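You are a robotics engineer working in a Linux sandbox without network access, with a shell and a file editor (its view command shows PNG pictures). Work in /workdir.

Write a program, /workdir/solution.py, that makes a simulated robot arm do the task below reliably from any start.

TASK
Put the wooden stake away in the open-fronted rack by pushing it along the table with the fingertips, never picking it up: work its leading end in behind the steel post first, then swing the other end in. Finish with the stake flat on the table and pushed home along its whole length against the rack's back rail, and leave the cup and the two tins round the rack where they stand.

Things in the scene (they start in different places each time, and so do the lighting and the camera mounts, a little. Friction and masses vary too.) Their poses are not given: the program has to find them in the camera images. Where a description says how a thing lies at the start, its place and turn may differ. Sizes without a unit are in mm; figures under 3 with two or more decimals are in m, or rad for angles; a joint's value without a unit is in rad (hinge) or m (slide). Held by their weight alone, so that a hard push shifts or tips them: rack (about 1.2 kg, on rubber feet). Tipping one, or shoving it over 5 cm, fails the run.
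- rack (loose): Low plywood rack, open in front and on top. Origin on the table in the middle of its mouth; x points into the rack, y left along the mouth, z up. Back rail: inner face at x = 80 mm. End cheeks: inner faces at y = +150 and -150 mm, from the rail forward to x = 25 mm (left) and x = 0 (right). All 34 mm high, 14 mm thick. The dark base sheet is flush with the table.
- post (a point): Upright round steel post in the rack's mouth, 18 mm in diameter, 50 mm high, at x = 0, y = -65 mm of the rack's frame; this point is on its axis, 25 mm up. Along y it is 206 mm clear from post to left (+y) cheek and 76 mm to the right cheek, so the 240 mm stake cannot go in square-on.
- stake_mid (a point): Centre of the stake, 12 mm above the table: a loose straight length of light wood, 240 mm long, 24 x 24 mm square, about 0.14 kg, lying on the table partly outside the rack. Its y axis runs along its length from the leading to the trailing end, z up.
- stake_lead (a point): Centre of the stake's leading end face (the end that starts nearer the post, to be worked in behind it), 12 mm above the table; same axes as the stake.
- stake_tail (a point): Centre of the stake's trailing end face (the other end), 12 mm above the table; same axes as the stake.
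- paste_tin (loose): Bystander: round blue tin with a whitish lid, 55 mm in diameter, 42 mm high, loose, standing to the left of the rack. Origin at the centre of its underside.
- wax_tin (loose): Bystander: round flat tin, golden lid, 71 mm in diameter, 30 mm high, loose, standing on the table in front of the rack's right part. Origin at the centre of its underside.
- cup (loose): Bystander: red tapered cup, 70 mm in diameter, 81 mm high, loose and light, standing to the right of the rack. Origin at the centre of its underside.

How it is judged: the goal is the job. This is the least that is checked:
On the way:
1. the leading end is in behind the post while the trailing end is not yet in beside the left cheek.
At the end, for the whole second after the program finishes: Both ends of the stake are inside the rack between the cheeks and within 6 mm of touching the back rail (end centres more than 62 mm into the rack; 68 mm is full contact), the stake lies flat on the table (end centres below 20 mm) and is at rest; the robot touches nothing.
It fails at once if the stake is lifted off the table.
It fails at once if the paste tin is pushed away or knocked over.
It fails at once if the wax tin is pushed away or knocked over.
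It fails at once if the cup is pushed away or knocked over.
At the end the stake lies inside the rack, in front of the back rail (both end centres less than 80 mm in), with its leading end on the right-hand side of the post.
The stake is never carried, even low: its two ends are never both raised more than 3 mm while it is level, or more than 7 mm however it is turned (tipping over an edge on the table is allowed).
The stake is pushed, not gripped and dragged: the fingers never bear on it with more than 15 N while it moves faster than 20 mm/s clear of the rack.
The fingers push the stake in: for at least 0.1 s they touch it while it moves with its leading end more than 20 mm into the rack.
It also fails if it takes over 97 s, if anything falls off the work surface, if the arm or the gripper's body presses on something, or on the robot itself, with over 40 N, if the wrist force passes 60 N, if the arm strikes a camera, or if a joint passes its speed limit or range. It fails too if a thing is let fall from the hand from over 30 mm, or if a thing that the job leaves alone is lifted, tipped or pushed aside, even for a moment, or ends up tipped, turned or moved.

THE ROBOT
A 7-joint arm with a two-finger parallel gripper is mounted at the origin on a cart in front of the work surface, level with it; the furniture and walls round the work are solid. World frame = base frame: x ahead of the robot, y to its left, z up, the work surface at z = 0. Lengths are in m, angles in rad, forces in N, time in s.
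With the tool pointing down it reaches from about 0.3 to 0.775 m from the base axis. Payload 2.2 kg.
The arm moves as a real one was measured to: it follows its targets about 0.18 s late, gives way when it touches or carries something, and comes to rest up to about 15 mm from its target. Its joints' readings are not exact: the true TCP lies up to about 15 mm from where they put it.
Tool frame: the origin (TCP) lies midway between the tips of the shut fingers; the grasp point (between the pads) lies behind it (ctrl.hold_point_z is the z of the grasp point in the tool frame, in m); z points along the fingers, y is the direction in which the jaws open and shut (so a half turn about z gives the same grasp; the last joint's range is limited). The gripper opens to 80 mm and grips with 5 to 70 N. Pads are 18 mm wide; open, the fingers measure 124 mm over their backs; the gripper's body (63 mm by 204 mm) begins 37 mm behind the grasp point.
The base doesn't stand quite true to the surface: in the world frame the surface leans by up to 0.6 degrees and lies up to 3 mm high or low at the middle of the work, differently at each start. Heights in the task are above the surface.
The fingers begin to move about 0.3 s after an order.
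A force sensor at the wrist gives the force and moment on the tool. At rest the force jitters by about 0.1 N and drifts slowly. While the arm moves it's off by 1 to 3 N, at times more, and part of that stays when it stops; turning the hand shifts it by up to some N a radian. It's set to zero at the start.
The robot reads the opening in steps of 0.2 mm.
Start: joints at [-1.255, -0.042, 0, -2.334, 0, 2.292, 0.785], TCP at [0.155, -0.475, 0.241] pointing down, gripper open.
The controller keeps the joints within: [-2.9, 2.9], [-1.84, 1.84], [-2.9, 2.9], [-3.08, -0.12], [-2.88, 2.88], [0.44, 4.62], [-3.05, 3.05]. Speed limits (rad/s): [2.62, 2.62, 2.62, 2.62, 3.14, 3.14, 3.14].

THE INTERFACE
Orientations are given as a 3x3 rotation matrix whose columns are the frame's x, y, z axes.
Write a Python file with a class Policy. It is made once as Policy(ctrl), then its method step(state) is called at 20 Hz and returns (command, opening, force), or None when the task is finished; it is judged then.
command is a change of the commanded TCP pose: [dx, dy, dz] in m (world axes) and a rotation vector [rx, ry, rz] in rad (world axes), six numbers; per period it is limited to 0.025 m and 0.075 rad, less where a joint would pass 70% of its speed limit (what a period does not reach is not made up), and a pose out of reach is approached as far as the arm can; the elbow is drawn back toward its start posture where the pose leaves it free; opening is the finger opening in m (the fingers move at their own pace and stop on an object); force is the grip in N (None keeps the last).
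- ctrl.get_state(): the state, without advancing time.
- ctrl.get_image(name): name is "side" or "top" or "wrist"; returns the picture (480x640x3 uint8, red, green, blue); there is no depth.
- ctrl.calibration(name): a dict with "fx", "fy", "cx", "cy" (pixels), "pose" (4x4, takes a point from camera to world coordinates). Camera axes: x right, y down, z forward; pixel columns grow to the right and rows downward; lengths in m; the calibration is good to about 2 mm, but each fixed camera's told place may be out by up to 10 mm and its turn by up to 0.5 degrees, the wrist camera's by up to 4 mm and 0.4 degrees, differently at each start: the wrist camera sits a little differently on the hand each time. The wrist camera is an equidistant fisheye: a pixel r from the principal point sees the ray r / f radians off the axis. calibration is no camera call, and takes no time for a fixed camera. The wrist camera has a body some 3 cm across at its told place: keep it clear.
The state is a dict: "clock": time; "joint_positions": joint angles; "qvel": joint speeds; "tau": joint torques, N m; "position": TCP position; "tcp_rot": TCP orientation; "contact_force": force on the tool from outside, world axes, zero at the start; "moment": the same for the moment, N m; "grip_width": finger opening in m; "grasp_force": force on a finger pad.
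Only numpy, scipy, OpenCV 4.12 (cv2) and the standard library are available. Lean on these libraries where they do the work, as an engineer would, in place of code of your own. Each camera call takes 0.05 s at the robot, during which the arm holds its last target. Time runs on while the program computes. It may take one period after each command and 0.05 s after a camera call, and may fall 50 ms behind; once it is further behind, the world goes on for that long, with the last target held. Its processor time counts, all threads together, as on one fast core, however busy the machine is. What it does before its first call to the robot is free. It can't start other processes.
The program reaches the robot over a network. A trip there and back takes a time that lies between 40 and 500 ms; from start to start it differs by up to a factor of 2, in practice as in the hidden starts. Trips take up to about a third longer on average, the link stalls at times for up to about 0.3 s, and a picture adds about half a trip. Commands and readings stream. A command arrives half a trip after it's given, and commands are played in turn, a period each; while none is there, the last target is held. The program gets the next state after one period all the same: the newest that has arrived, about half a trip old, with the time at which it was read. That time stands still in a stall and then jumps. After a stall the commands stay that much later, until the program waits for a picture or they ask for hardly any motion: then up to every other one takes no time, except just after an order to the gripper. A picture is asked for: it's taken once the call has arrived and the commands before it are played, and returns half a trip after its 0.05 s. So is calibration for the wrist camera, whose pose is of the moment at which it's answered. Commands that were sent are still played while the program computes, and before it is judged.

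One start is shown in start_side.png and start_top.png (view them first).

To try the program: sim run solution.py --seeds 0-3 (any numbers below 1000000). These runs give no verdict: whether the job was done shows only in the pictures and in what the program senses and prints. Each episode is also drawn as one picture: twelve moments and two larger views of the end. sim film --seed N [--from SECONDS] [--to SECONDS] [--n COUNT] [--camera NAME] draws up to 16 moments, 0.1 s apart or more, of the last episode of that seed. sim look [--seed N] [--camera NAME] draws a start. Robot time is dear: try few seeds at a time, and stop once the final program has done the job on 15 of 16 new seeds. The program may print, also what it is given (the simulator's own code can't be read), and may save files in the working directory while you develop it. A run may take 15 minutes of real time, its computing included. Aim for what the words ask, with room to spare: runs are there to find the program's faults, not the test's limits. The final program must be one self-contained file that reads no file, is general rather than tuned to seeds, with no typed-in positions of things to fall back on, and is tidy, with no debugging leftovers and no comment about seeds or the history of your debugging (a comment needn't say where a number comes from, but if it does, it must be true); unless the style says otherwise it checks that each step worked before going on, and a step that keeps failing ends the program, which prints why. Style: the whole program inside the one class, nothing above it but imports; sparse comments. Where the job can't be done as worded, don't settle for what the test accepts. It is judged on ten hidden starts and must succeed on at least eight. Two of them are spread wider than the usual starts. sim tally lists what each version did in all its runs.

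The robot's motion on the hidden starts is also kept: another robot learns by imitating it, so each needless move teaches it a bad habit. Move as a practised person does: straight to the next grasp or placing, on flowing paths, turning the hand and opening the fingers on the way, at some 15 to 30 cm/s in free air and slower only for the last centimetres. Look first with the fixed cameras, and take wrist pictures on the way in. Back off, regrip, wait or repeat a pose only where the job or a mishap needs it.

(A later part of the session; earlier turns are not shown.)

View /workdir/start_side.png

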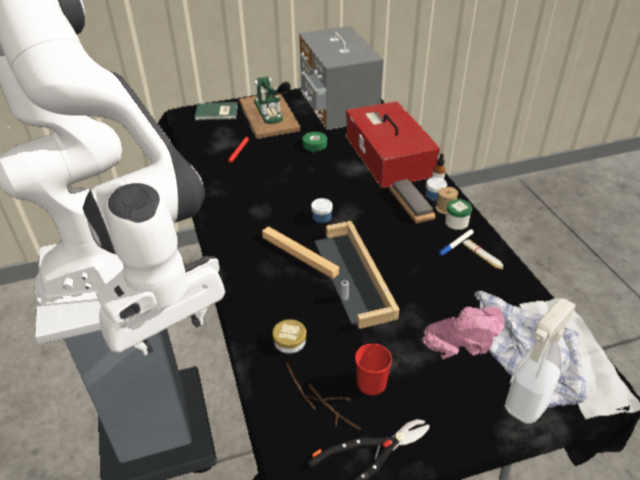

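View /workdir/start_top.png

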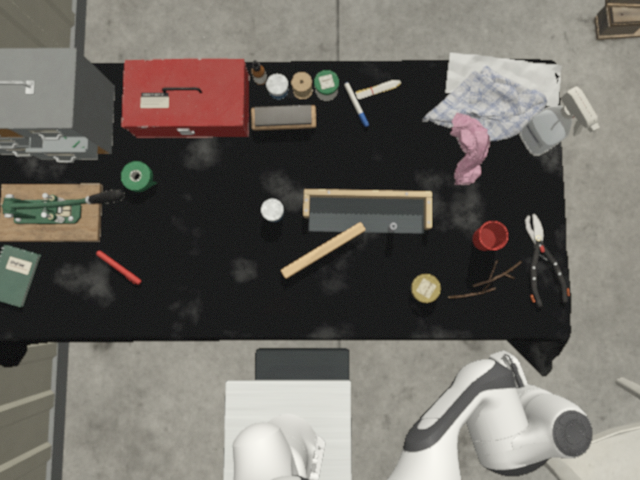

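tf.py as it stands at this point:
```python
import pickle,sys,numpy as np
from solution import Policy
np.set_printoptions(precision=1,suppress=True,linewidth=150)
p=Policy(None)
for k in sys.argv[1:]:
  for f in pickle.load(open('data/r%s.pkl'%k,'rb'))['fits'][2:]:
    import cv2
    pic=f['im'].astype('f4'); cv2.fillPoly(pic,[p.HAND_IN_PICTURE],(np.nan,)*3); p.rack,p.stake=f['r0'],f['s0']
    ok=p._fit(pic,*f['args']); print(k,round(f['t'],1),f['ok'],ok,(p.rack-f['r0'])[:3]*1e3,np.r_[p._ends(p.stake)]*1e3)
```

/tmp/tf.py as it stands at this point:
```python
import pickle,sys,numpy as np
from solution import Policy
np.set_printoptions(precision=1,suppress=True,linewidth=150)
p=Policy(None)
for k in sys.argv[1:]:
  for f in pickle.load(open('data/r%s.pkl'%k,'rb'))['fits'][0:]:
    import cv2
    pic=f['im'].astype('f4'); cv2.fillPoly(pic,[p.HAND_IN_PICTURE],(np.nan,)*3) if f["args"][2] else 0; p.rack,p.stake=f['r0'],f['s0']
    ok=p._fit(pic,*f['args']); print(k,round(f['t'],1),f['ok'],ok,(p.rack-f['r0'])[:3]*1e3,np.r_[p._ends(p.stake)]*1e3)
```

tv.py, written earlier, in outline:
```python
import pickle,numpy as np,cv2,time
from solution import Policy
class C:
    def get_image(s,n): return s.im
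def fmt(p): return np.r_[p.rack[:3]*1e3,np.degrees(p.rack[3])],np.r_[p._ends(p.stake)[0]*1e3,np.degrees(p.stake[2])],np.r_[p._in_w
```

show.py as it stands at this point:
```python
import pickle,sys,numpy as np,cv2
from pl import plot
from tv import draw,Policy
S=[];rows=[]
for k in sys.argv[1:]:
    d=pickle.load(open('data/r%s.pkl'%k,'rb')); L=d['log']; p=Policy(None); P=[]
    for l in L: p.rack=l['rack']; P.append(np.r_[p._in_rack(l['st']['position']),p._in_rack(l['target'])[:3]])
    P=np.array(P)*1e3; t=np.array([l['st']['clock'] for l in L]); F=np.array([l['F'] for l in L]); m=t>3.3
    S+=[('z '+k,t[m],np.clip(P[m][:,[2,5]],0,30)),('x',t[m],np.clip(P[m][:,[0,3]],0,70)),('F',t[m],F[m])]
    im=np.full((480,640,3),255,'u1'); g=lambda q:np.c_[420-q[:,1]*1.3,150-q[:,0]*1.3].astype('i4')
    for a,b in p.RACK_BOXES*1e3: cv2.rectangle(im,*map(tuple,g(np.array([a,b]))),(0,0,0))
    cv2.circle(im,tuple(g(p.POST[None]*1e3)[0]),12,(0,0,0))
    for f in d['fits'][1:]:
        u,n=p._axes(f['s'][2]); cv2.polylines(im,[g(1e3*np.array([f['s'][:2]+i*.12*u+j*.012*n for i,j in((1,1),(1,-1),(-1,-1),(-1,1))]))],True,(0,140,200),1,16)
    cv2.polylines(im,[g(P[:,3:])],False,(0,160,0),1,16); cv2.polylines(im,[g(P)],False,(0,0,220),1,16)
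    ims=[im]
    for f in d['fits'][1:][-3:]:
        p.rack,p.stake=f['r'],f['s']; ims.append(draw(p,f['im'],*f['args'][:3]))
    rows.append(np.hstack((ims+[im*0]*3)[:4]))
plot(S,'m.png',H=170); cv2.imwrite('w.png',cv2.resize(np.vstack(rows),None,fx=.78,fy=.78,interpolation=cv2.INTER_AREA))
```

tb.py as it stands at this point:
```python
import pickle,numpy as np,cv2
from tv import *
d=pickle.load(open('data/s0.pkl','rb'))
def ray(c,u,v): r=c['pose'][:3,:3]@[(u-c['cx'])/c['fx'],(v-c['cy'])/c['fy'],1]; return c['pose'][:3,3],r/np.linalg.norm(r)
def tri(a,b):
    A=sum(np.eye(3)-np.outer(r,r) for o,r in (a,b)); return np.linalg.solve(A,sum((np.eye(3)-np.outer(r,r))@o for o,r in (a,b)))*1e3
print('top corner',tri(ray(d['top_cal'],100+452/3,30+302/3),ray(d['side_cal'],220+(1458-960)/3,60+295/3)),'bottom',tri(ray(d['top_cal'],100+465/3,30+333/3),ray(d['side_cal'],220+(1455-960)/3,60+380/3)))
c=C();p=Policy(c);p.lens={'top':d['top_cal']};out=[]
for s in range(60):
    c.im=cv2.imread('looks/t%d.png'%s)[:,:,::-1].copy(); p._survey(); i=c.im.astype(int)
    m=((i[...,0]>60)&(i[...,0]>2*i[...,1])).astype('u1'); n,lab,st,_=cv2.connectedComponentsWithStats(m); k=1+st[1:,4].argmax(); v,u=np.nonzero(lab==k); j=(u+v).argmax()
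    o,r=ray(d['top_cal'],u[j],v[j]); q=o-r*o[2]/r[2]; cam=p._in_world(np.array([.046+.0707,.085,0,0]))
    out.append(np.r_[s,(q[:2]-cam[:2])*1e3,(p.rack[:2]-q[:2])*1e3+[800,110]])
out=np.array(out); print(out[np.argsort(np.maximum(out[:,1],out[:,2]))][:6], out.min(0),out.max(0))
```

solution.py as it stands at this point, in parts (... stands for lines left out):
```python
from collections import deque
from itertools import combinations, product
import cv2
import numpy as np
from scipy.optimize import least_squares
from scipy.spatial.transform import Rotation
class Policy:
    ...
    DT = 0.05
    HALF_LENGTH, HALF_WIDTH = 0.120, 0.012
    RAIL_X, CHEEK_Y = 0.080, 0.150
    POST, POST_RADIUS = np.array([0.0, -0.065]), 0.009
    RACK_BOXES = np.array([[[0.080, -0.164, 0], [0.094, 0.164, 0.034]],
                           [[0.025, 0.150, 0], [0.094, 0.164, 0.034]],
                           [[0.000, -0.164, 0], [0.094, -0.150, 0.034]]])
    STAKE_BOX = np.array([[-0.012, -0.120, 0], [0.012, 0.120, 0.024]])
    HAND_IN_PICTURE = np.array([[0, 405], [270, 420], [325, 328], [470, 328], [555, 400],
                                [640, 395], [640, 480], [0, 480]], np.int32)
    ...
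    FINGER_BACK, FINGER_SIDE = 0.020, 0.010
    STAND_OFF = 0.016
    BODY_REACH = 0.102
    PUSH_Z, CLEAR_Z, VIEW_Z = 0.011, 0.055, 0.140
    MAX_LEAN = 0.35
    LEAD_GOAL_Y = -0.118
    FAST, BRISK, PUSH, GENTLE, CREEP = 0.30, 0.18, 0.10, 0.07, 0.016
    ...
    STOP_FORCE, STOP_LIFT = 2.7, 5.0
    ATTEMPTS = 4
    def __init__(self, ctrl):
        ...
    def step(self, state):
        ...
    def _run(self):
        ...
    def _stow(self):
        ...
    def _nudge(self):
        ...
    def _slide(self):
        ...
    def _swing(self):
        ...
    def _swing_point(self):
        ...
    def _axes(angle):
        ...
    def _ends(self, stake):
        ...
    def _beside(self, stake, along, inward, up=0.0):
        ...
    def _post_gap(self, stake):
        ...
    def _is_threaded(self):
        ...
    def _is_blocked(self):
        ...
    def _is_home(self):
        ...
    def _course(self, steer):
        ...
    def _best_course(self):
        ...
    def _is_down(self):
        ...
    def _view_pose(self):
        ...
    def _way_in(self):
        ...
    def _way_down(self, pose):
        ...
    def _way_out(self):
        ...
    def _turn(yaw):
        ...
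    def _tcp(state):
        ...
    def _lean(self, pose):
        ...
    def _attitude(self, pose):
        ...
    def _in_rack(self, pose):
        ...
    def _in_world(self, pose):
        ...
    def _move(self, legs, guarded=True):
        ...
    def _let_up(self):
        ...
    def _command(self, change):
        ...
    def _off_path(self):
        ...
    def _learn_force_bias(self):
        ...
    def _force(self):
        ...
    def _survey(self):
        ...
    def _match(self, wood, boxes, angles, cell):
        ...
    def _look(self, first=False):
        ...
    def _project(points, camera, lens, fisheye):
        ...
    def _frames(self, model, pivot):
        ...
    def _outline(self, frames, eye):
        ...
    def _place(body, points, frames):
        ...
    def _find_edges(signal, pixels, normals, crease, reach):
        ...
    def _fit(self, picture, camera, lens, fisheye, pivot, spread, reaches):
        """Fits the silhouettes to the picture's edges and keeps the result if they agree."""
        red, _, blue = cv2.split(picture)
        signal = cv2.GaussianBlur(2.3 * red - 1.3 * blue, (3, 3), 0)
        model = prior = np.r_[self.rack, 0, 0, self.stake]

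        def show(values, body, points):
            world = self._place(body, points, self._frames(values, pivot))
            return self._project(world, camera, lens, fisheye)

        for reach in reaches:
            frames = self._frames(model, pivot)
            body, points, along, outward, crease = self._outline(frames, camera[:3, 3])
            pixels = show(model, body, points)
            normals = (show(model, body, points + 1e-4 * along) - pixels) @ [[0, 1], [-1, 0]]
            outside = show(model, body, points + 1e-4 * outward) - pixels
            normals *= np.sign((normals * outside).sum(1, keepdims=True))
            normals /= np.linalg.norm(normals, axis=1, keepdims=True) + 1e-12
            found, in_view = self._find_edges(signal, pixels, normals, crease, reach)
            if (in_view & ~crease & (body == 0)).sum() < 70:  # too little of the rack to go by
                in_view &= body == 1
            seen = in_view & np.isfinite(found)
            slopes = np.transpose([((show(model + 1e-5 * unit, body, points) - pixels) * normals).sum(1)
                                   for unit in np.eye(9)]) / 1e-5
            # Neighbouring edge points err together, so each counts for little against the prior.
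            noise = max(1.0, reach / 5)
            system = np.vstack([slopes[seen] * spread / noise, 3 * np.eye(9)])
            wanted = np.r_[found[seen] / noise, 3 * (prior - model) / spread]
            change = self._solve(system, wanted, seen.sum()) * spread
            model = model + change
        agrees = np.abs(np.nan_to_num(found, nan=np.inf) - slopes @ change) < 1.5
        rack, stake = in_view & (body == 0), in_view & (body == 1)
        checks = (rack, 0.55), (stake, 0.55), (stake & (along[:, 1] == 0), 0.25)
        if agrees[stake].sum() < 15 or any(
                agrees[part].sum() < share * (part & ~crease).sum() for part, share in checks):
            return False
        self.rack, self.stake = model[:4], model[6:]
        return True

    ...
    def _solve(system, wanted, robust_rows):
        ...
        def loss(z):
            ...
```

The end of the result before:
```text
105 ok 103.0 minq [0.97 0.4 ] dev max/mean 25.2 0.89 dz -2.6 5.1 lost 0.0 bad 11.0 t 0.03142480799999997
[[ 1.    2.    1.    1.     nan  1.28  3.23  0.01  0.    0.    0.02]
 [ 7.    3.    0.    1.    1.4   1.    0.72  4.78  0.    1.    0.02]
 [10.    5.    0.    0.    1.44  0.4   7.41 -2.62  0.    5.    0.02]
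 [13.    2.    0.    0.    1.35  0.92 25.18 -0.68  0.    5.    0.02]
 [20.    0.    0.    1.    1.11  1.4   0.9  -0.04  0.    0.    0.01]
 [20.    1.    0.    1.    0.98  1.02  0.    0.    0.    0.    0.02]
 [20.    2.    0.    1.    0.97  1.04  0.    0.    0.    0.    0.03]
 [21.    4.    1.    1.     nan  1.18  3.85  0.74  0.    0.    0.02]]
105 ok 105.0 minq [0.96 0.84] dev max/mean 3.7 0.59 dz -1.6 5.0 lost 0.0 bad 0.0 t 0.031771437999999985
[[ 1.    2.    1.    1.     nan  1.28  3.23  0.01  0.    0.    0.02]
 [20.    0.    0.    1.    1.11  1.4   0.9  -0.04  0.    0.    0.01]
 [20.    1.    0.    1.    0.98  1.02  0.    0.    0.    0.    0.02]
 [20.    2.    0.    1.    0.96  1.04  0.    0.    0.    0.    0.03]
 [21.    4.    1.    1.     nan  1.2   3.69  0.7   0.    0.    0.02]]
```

```bash
cd /workdir; python3 - <<'E'
s=open('solution.py').read()
a="            seen = in_view & np.isfinite(found)\n"
assert a in s
s=s.replace(a,"            seen = in_view & np.isfinite(found) & (~crease | (reach < 10))\n")
s=s.replace('''Fits the silhouettes to the picture's edges and keeps the result if they agree.''','''Fits both poses to the picture's edges, coarse to fine; keeps them if the edges agree.''')
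open('solution.py','w').write(s)
E
python3 tf.py 13 | cut -c1-30; python3 - <<'E'
from tv import *
d=pickle.load(open('data/s0.pkl','rb')); c=C();p=Policy(c);p.lens={'top':d['top_cal']};n=0
for s in range(60): c.im=cv2.imread('looks/t%d.png'%s)[:,:,::-1].copy(); n+=p._survey()
print('surveys ok',n)
E
cat solution.py devtail.py > dev.py; sim run dev.py --seeds 2010,2011; python3 show.py 22 23
```

View /workdir/w.png

```text
13 6.4 True True [-3.7  2.7  0
13 8.8 True False [0. 0. 0.] [
13 12.4 True False [0. 0. 0.] 
13 15.8 True False [0. 0. 0.] 
surveys ok 60
seed 2010: ran (13.87 s)
  peaks (forces smoothed over 0.04 s; joint_speed as a share of its limit): {'wrist_N': 5.76, 'joint_speed': 0.23}
  printed:
    0.0 True rack [580.4, -27.1, 0.2, -7.1] pred [30.7, 26.7, -120.3, 213.2, 39.0] seen [29.1, 27.8, -120.8, 215.2, 38.7] gap 60
    3.2 True rack [596.2, -39.6, 1.5, -7.7] pred [29.1, 27.8, -120.8, 215.2, 38.7] seen [29.5, 26.6, -121.5, 213.1, 39.0] gap 60
    8.4 True rack [596.1, -39.5, 0.4, -7.7] pred [69.3, -118.5, -38.2, 96.1, 26.6] seen [67.1, -113.4, -40.8, 101.0, 26.7] gap 17
    12.4 True rack [592.9, -34.4, 4.4, -7.5] pred [68.0, -118.4, 68.0, 121.6, 0.0] seen [68.0, -120.9, 67.9, 119.1, 0.0] gap 47
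    The stake is home, its ends 68.0 and 67.9 mm into the rack.
    log 22
seed 2011: ran (13.48 s)
  peaks (forces smoothed over 0.04 s; joint_speed as a share of its limit): {'wrist_N': 5.61, 'joint_speed': 0.24}
  printed:
    0.0 True rack [628.1, -211.6, 0.1, -6.6] pred [22.8, 25.9, -128.3, 212.4, 39.0] seen [24.6, 24.2, -127.5, 209.8, 39.3] gap 55
    2.7 True rack [634.9, -213.5, 3.5, -7.5] pred [24.6, 24.2, -127.5, 209.8, 39.3] seen [24.9, 23.1, -127.6, 208.4, 39.5] gap 54
    7.9 True rack [634.9, -213.5, 2.5, -7.5] pred [69.4, -119.6, -42.3, 92.8, 27.7] seen [67.7, -117.0, -46.0, 94.4, 28.3] gap 14
    11.9 True rack [632.1, -213.4, 6.8, -7.8] pred [68.0, -122.0, 68.0, 118.0, 0.0] seen [67.8, -122.9, 67.7, 117.1, 0.0] gap 47
    The stake is home, its ends 67.8 and 67.7 mm into the rack.
    log 23
seed 2010 drawn, picture: /workdir/pics/film_60_2010.png
seed 2011 drawn, picture: /workdir/pics/film_60_2011.png
2 run
```

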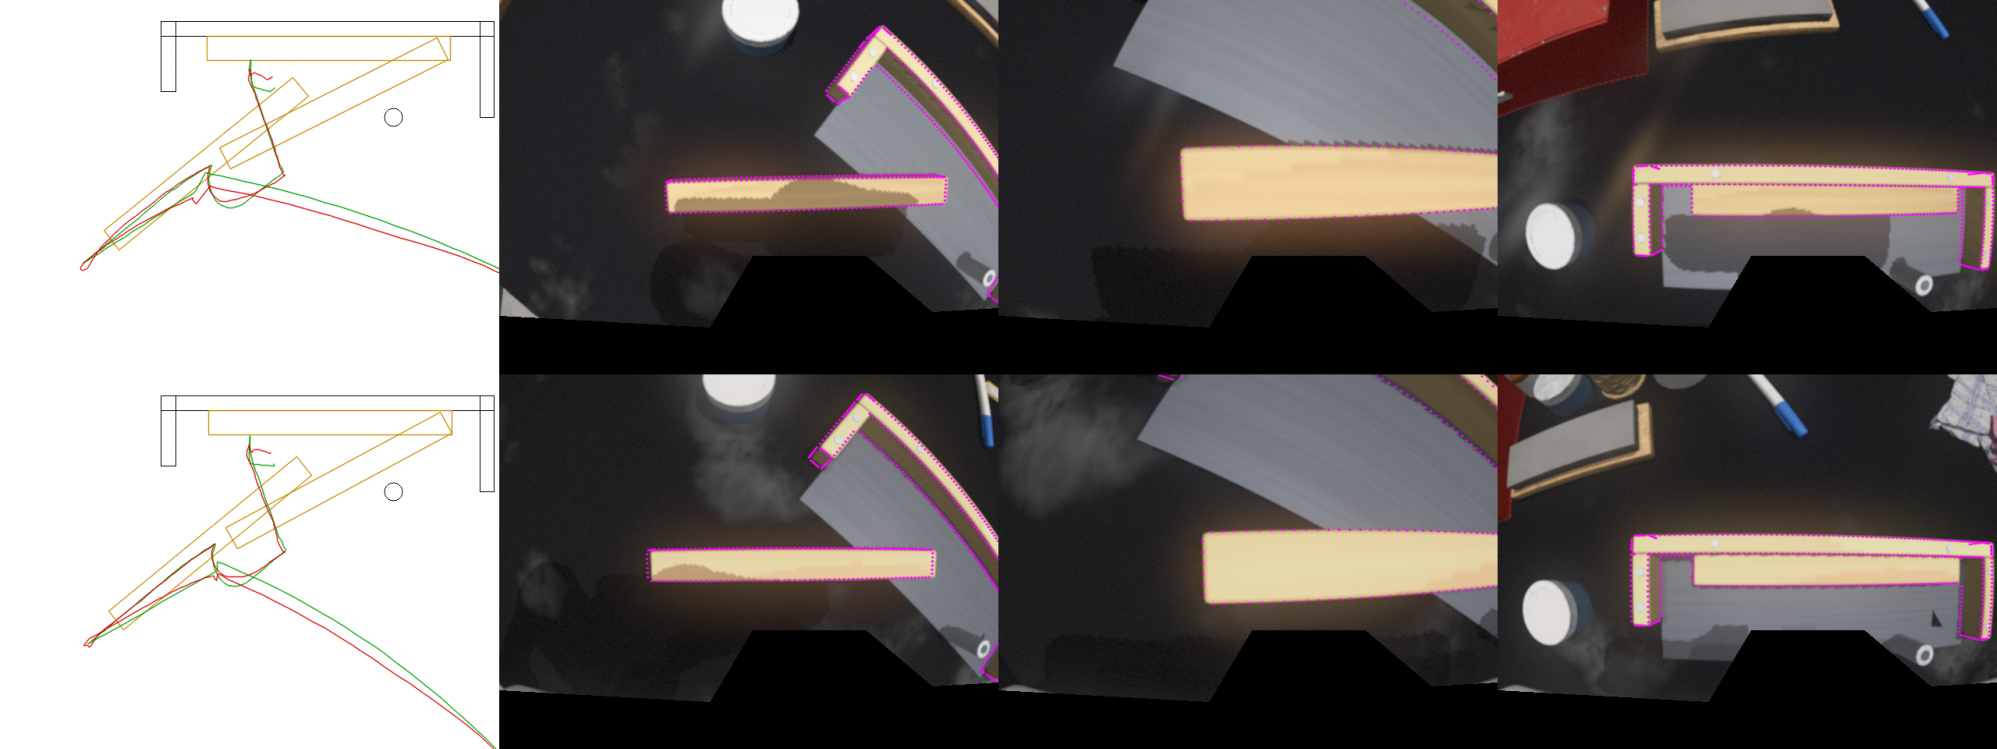

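```bash
cd /workdir; sim run solution.py --seeds 3000-3007 > o1.txt; grep -v drawn o1.txt | grep -v printed; [ $(grep -c "is home," o1.txt) -ge 7 ] && sim run solution.py --seeds 3008-3015 | grep -v drawn | grep -v printed; sim tally | tail -2; python3 - <<'E'
import cv2,glob,numpy as np
F=sorted(glob.glob('pics/film_*_30??.png'),key=lambda f:f[-8:]); I=[cv2.resize(cv2.imread(f)[675:,:600],(480,360),interpolation=cv2.INTER_AREA) for f in F]
cv2.imwrite('w.png',np.vstack([np.hstack(I[k:k+4]) for k in range(0,len(I),4)]))
E
sed -n '345,$p' solution.py
```

View /workdir/w.png

```text
seed 3000: ran (14.09 s)
  peaks (forces smoothed over 0.04 s; joint_speed as a share of its limit): {'wrist_N': 5.47, 'joint_speed': 0.23}
    The stake is home, its ends 67.8 and 67.8 mm into the rack.
seed 3001: ran (14.37 s)
  peaks (forces smoothed over 0.04 s; joint_speed as a share of its limit): {'wrist_N': 6.47, 'joint_speed': 0.23}
    The stake is home, its ends 67.6 and 67.5 mm into the rack.
seed 3002: ran (15.1 s)
  peaks (forces smoothed over 0.04 s; joint_speed as a share of its limit): {'wrist_N': 5.72, 'joint_speed': 0.23}
    The stake is home, its ends 67.7 and 67.6 mm into the rack.
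seed 3003: ran (14.97 s)
  peaks (forces smoothed over 0.04 s; joint_speed as a share of its limit): {'wrist_N': 4.09, 'joint_speed': 0.23}
    The stake is home, its ends 68.1 and 68.2 mm into the rack.
seed 3004: ran (16.87 s)
  peaks (forces smoothed over 0.04 s; joint_speed as a share of its limit): {'wrist_N': 4.04, 'joint_speed': 0.23}
    The stake is home, its ends 67.9 and 67.9 mm into the rack.
seed 3005: ran (14.57 s)
  peaks (forces smoothed over 0.04 s; joint_speed as a share of its limit): {'wrist_N': 6.83, 'joint_speed': 0.22}
    The stake is home, its ends 67.7 and 67.7 mm into the rack.
seed 3006: ran (14.24 s)
  peaks (forces smoothed over 0.04 s; joint_speed as a share of its limit): {'wrist_N': 6.2, 'joint_speed': 0.24}
    The stake is home, its ends 67.6 and 67.7 mm into the rack.
seed 3007: ran (14.13 s)
  peaks (forces smoothed over 0.04 s; joint_speed as a share of its limit): {'wrist_N': 5.28, 'joint_speed': 0.23}
    The stake is home, its ends 67.6 and 68.1 mm into the rack.
8 run
seed 3008: ran (14.5 s)
  peaks (forces smoothed over 0.04 s; joint_speed as a share of its limit): {'wrist_N': 7.1, 'joint_speed': 0.23}
    The stake is home, its ends 67.9 and 67.9 mm into the rack.
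seed 3009: ran (14.3 s)
  peaks (forces smoothed over 0.04 s; joint_speed as a share of its limit): {'wrist_N': 5.21, 'joint_speed': 0.23}
    The stake is home, its ends 67.6 and 67.6 mm into the rack.
seed 3010: ran (14.86 s)
  peaks (forces smoothed over 0.04 s; joint_speed as a share of its limit): {'wrist_N': 4.88, 'joint_speed': 0.23}
    The stake is home, its ends 67.9 and 68.2 mm into the rack.
seed 3011: ran (14.18 s)
  peaks (forces smoothed over 0.04 s; joint_speed as a share of its limit): {'wrist_N': 6.03, 'joint_speed': 0.23}
    The stake is home, its ends 67.8 and 68.0 mm into the rack.
seed 3012: ran (13.52 s)
  peaks (forces smoothed over 0.04 s; joint_speed as a share of its limit): {'wrist_N': 3.79, 'joint_speed': 0.23}
    The stake is home, its ends 67.8 and 68.1 mm into the rack.
seed 3013: ran (14.04 s)
  peaks (forces smoothed over 0.04 s; joint_speed as a share of its limit): {'wrist_N': 5.52, 'joint_speed': 0.23}
    The stake is home, its ends 67.8 and 67.9 mm into the rack.
seed 3014: ran (14.53 s)
  peaks (forces smoothed over 0.04 s; joint_speed as a share of its limit): {'wrist_N': 6.29, 'joint_speed': 0.23}
    The stake is home, its ends 68.1 and 67.9 mm into the rack.
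seed 3015: ran (13.97 s)
  peaks (forces smoothed over 0.04 s; joint_speed as a share of its limit): {'wrist_N': 5.6, 'joint_speed': 0.23}
    The stake is home, its ends 67.8 and 67.8 mm into the rack.
8 run
version 16, dev.py: 2 runs, on seeds 2010-2011; peak wrist force 6 N, highest fall 0 mm, largest shift of a thing to be left alone 0 mm
version 17, solution.py as it stands: 16 runs, on seeds 3000-3015; peak wrist force 7 N, highest fall 0 mm, largest shift of a thing to be left alone 0 mm
    def _learn_force_bias(self):
        """The sensor's zero error turns with the tool; fits it to the readings on the way in."""
        turns = np.vstack([rot - self.start_rot for rot, _ in self.readings])
        forces = np.concatenate([force for _, force in self.readings])
        self.tool_bias = np.linalg.solve(turns.T @ turns + 0.02 * np.eye(3), turns.T @ forces)
        self.tare = np.zeros(3)

    def _force(self):
        return np.mean([force - (rot - self.start_rot) @ self.tool_bias
                        for rot, force in list(self.readings)[-3:]], axis=0) - self.tare

    # Vision

    def _survey(self):
        """Finds the rack and the stake in a top picture."""
        lens, cell, height = self.lens["top"], 0.004, 0.030
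        picture = self.ctrl.get_image("top").astype(np.float32)
        xs, ys = np.arange(0.20, 0.92, cell), np.arange(-0.50, 0.56, cell)
        grid = np.stack(np.meshgrid(xs, ys, [height], indexing="ij"), -1)[:, :, 0]
        pixels = self._project(grid, lens["pose"], lens, False).astype(np.float32)
        red, green, blue = cv2.split(cv2.remap(picture, pixels, None, cv2.INTER_LINEAR))
        wood = np.clip((red - blue) / 35, 0, 1) * (green > 0.7 * red) * (red > 90)

        score, index, yaw = self._match(wood, self.RACK_BOXES, np.radians(np.arange(-36, 37, 3)), cell)
        self.rack = np.r_[grid[index][:2], 0, yaw]
        x, y, _ = np.moveaxis((grid - self.rack[:3]) @ self._turn(yaw), -1, 0)
        on_rack = (x > 0.072) | ((x > 0.018) & (y > 0.142)) | (y < -0.142)
        wood[on_rack | (x < -0.28) | (y > 0.36)] = 0
        angles = yaw + np.radians(np.arange(0, 73, 3))
        stake_score, index, angle = self._match(wood, [self.STAKE_BOX], angles, cell)
        self.stake = np.r_[self._in_rack(grid[index])[:2], angle - yaw]
        spread = [0.01, 0.01, 0.001, 0.05, 0.001, 0.001, 0.01, 0.01, 0.05]
        return min(score, stake_score) > 0.5 and self._fit(
            picture, lens["pose"], lens, False, self.rack[:3], spread, (5, 3))

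    def _match(self, wood, boxes, angles, cell):
        """Best (score, cell of the origin, angle) for the boxes' outline in a plan view."""
        best = (-1, (0, 0), 0)
        for angle in angles:
            outlines = np.array([[[a[0], a[1]], [b[0], a[1]], [b[0], b[1]], [a[0], b[1]]]
                                 for a, b in boxes]) @ self._turn(angle)[:2, :2].T / cell
            low = np.floor(outlines.min((0, 1))).astype(int) - 3
            shape = np.ceil(outlines.max((0, 1))).astype(int) + 4 - low
            template = np.zeros(shape, np.float32)
            for outline in outlines:
                corners = np.rint((outline - low)[:, ::-1] * 16).astype(np.int32)
                cv2.fillConvexPoly(template, corners, 1, shift=4)
            weights = template - 0.3 * (cv2.dilate(template, np.ones((7, 7))) - template)
            scores = cv2.matchTemplate(wood, weights / template.sum(), cv2.TM_CCORR)
            _, score, _, (column, row) = cv2.minMaxLoc(scores)
            if score > best[0]:
                origin = np.clip([row, column] - low, 0, np.array(wood.shape) - 1)
                best = (score, tuple(origin), angle)
        return best

    def _look(self, first=False):
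        """Updates both poses from a wrist picture, in the frame that the joint readings define."""
        # How far each value may be out. With the hand down, little of the rack is in view.
        spread = ([0.003, 0.003, 0.002, 0.008, 0.008, 0.008] if self._is_down() else
                  [0.020, 0.020, 0.010, 0.050, 0.015, 0.015])
        spread += [0.002, 0.002, 0.010] if first else [0.020, 0.020, 0.150]
        for reach in ((48, 20, 6, 3), (90, 48, 20, 6, 3)):
            for _ in range(2):
                yield self._command(np.zeros(4))
            picture = self.ctrl.get_image("wrist").astype(np.float32)
            cv2.fillPoly(picture, [self.HAND_IN_PICTURE], (np.nan,) * 3)
            # The arm is still settling, and the picture falls between the two readings.
            tcp = 0.1 * self._tcp(self.state) + 0.9 * self._tcp(self.ctrl.get_state())
            view = picture, tcp @ self.mount, self.lens["wrist"], True, tcp[:3, 3]
            expected = self.stake
            for shift in (0,) if first else (0, -0.04, 0.04):
                self.stake = expected + np.r_[shift * self._axes(expected[2])[0], 0]
                if self._fit(*view, spread, reach):
                    return True
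            self.stake = expected
        return False

    @staticmethod
    def _project(points, camera, lens, fisheye):
        local = (points - camera[:3, 3]) @ camera[:3, :3]
        radius = np.linalg.norm(local[..., :2], axis=-1, keepdims=True) + 1e-9
        scale = np.arctan2(radius, local[..., 2:]) / radius if fisheye else 1 / local[..., 2:]
        return local[..., :2] * scale * [lens["fx"], lens["fy"]] + [lens["cx"], lens["cy"]]

    def _frames(self, model, pivot):
        """World (rotation, origin) of rack and stake; model is rack, two tilts about pivot, stake."""
        tilt = Rotation.from_rotvec([model[4], model[5], 0]).as_matrix()
        rot, origin = tilt @ self._turn(model[3]), pivot + tilt @ (model[:3] - pivot)
        return (rot, origin), (rot @ self._turn(model[8]), origin + rot[:, :2] @ model[6:8])

    def _outline(self, frames, eye):
        """Samples of the wood's visible edges: body (1 = stake), point, directions, crease flag.

        These are the silhouettes and, since side faces can be as dark as the table, the
        creases round the top faces.
        """
        boxes = [(0, box) for box in self.RACK_BOXES] + [(1, self.STAKE_BOX)]
        eyes = [(eye - origin) @ rot for rot, origin in frames]
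        rows = []
        for (body, box), (i, j), (a, b) in product(boxes, combinations(range(3), 2),
                                                    product((0, 1), repeat=2)):
            faces_seen = int((eyes[body][i] > box[a, i]) == a) + int((eyes[body][j] > box[b, j]) == b)
            crease = faces_seen == 2 and j == 2
            if faces_seen != 1 and not crease:
                continue
            k = 3 - i - j
            edge = np.zeros((max(6, int((box[1, k] - box[0, k]) / 0.004)), 11))
            edge[:, [0, 1 + i, 1 + j, 4 + k, 10]] = body, box[a, i], box[b, j], 1, crease
            edge[:, 1 + k] = np.linspace(box[0, k] + 0.003, box[1, k] - 0.003, len(edge))
            edge[:, [7 + i, 7 + j]] = 2 * a - 1, -1 if crease else 2 * b - 1
            rows.append(edge)
        rows = np.vstack(rows)
        outside = self._place(rows[:, 0], rows[:, 1:4] + 0.003 * rows[:, 7:10], frames)
        clear = np.ones(len(rows), bool)
        for body, box in boxes:
            rays = (outside - eye) @ frames[body][0]
            hits = (box[:, None] - eyes[body]) / np.where(rays == 0, 1e-12, rays)
            enter, leave = hits.min(0).max(1), hits.max(0).min(1)
            clear &= (enter > leave) | ((enter > 1) & (rows[:, 10] > 0))
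        rows = rows[clear]
        return rows[:, 0], rows[:, 1:4], rows[:, 4:7], rows[:, 7:10], rows[:, 10] > 0

    @staticmethod
    def _place(body, points, frames):
        rack, stake = (points @ rot.T + origin for rot, origin in frames)
        return np.where(body.reshape(-1, 1) > 0, stake, rack)

    @staticmethod
    def _find_edges(signal, pixels, normals, crease, reach):
        """Offset along each normal to the wood's edge (NaN if none), and which points are in view."""
        offsets = np.arange(-reach - 3, reach + 4)
        samples = (pixels[:, None] + offsets[:, None] * normals[:, None]).astype(np.float32)
        profile = cv2.remap(signal, samples, None, cv2.INTER_LINEAR, borderValue=np.nan)
        drop = np.nan_to_num(profile[:, 1:-3] - profile[:, 3:-1])
        beyond = np.nan_to_num(profile[:, 6:] * np.where(crease, 0.6, 1)[:, None], nan=np.inf)
        score = drop[:, 1:-1] / (1 + (np.maximum(beyond, 0) / 170) ** 4)
        peak = (drop[:, 1:-1] >= drop[:, :-2]) & (drop[:, 1:-1] >= drop[:, 2:])
        best = (score * peak / (1 + 0.5 * (offsets[3:-3] / reach) ** 2)).argmax(1)
        row = np.arange(len(best))
        left, middle, right = (drop[row, best + k] for k in range(3))
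        found = best - reach + (right - left) / np.maximum(4 * middle - 2 * left - 2 * right, 1e-6)
        in_view = np.isfinite(profile[:, reach + 3])
        return np.where((score * peak)[row, best] > 15, found, np.nan), in_view

    def _fit(self, picture, camera, lens, fisheye, pivot, spread, reaches):
        """Fits both poses to the picture's edges, coarse to fine; keeps them if the edges agree."""
        red, _, blue = cv2.split(picture)
        signal = cv2.GaussianBlur(2.3 * red - 1.3 * blue, (3, 3), 0)
        model = prior = np.r_[self.rack, 0, 0, self.stake]

        def show(values, body, points):
            world = self._place(body, points, self._frames(values, pivot))
            return self._project(world, camera, lens, fisheye)

        for reach in reaches:
            frames = self._frames(model, pivot)
            body, points, along, outward, crease = self._outline(frames, camera[:3, 3])
            pixels = show(model, body, points)
            normals = (show(model, body, points + 1e-4 * along) - pixels) @ [[0, 1], [-1, 0]]
            outside = show(model, body, points + 1e-4 * outward) - pixels
            normals *= np.sign((normals * outside).sum(1, keepdims=True))
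            normals /= np.linalg.norm(normals, axis=1, keepdims=True) + 1e-12
            found, in_view = self._find_edges(signal, pixels, normals, crease, reach)
            if (in_view & ~crease & (body == 0)).sum() < 70:  # too little of the rack to go by
                in_view &= body == 1
            seen = in_view & np.isfinite(found) & (~crease | (reach < 10))
            slopes = np.transpose([((show(model + 1e-5 * unit, body, points) - pixels) * normals).sum(1)
                                   for unit in np.eye(9)]) / 1e-5
            # Neighbouring edge points err together, so each counts for little against the prior.
            noise = max(1.0, reach / 5)
            system = np.vstack([slopes[seen] * spread / noise, 3 * np.eye(9)])
            wanted = np.r_[found[seen] / noise, 3 * (prior - model) / spread]
            change = self._solve(system, wanted, seen.sum()) * spread
            model = model + change
        agrees = np.abs(np.nan_to_num(found, nan=np.inf) - slopes @ change) < 1.5
        rack, stake = in_view & (body == 0), in_view & (body == 1)
        checks = (rack, 0.55), (stake, 0.55), (stake & (along[:, 1] == 0), 0.25)
        if agrees[stake].sum() < 15 or any(
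                agrees[part].sum() < share * (part & ~crease).sum() for part, share in checks):
            return False
        self.rack, self.stake = model[:4], model[6:]
        return True

    @staticmethod
    def _solve(system, wanted, robust_rows):
        """Linear least squares with a Cauchy loss on the first rows."""
        def loss(z):
            robust = np.arange(len(z)) < robust_rows
            return np.where(robust, [np.log1p(z), 1 / (1 + z), -1 / (1 + z) ** 2],
                            [z, np.ones_like(z), np.zeros_like(z)])

        return least_squares(lambda x: system @ x - wanted, np.zeros(system.shape[1]),
                             lambda x: system, loss=loss, ftol=1e-4, max_nfev=30).x
```

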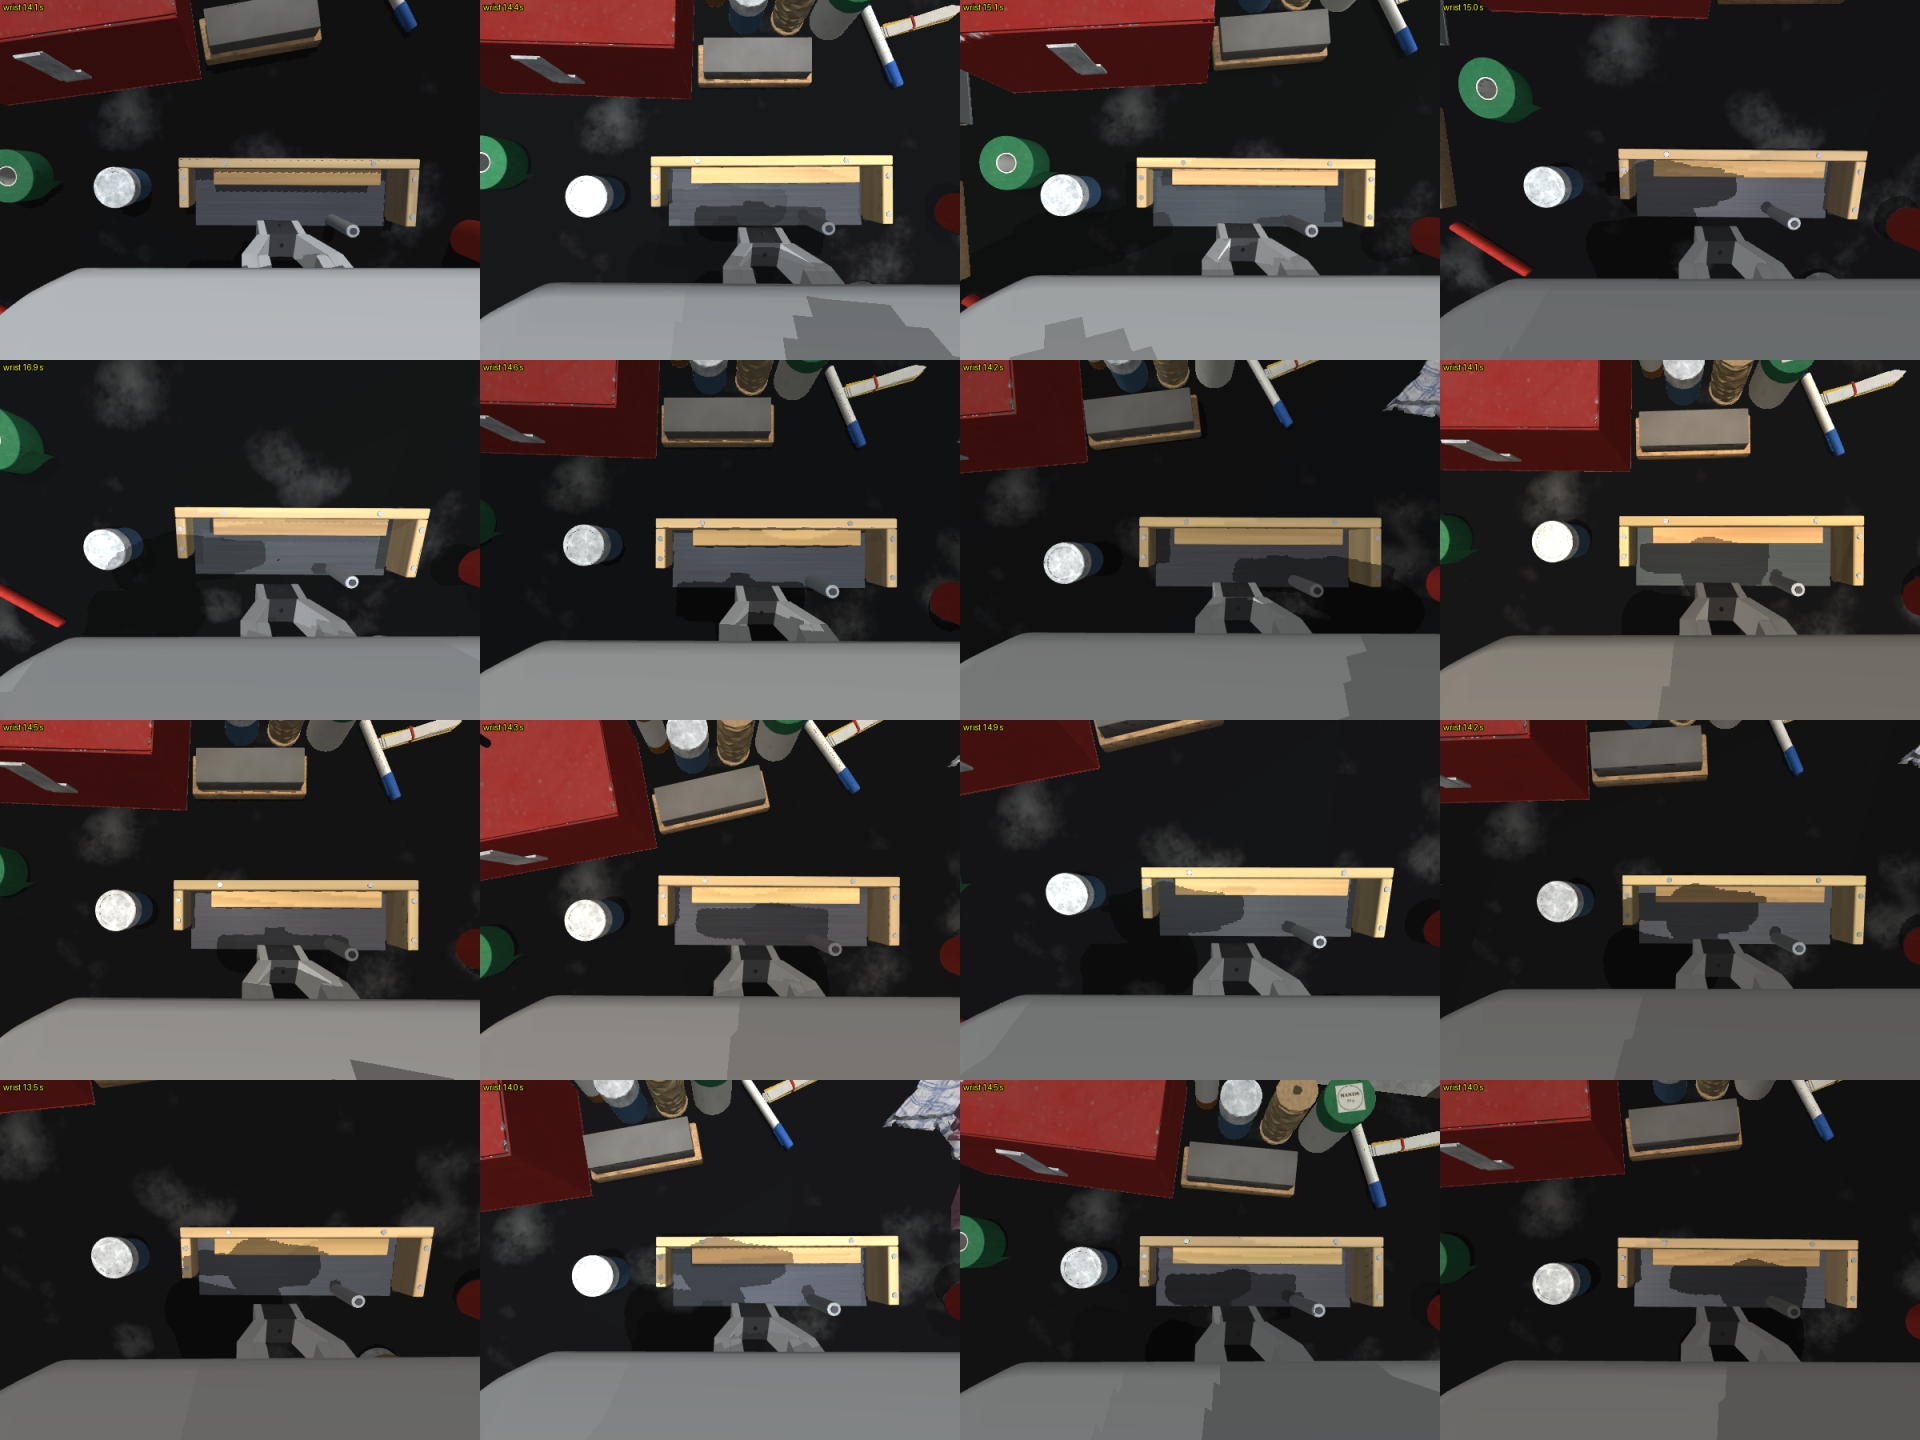

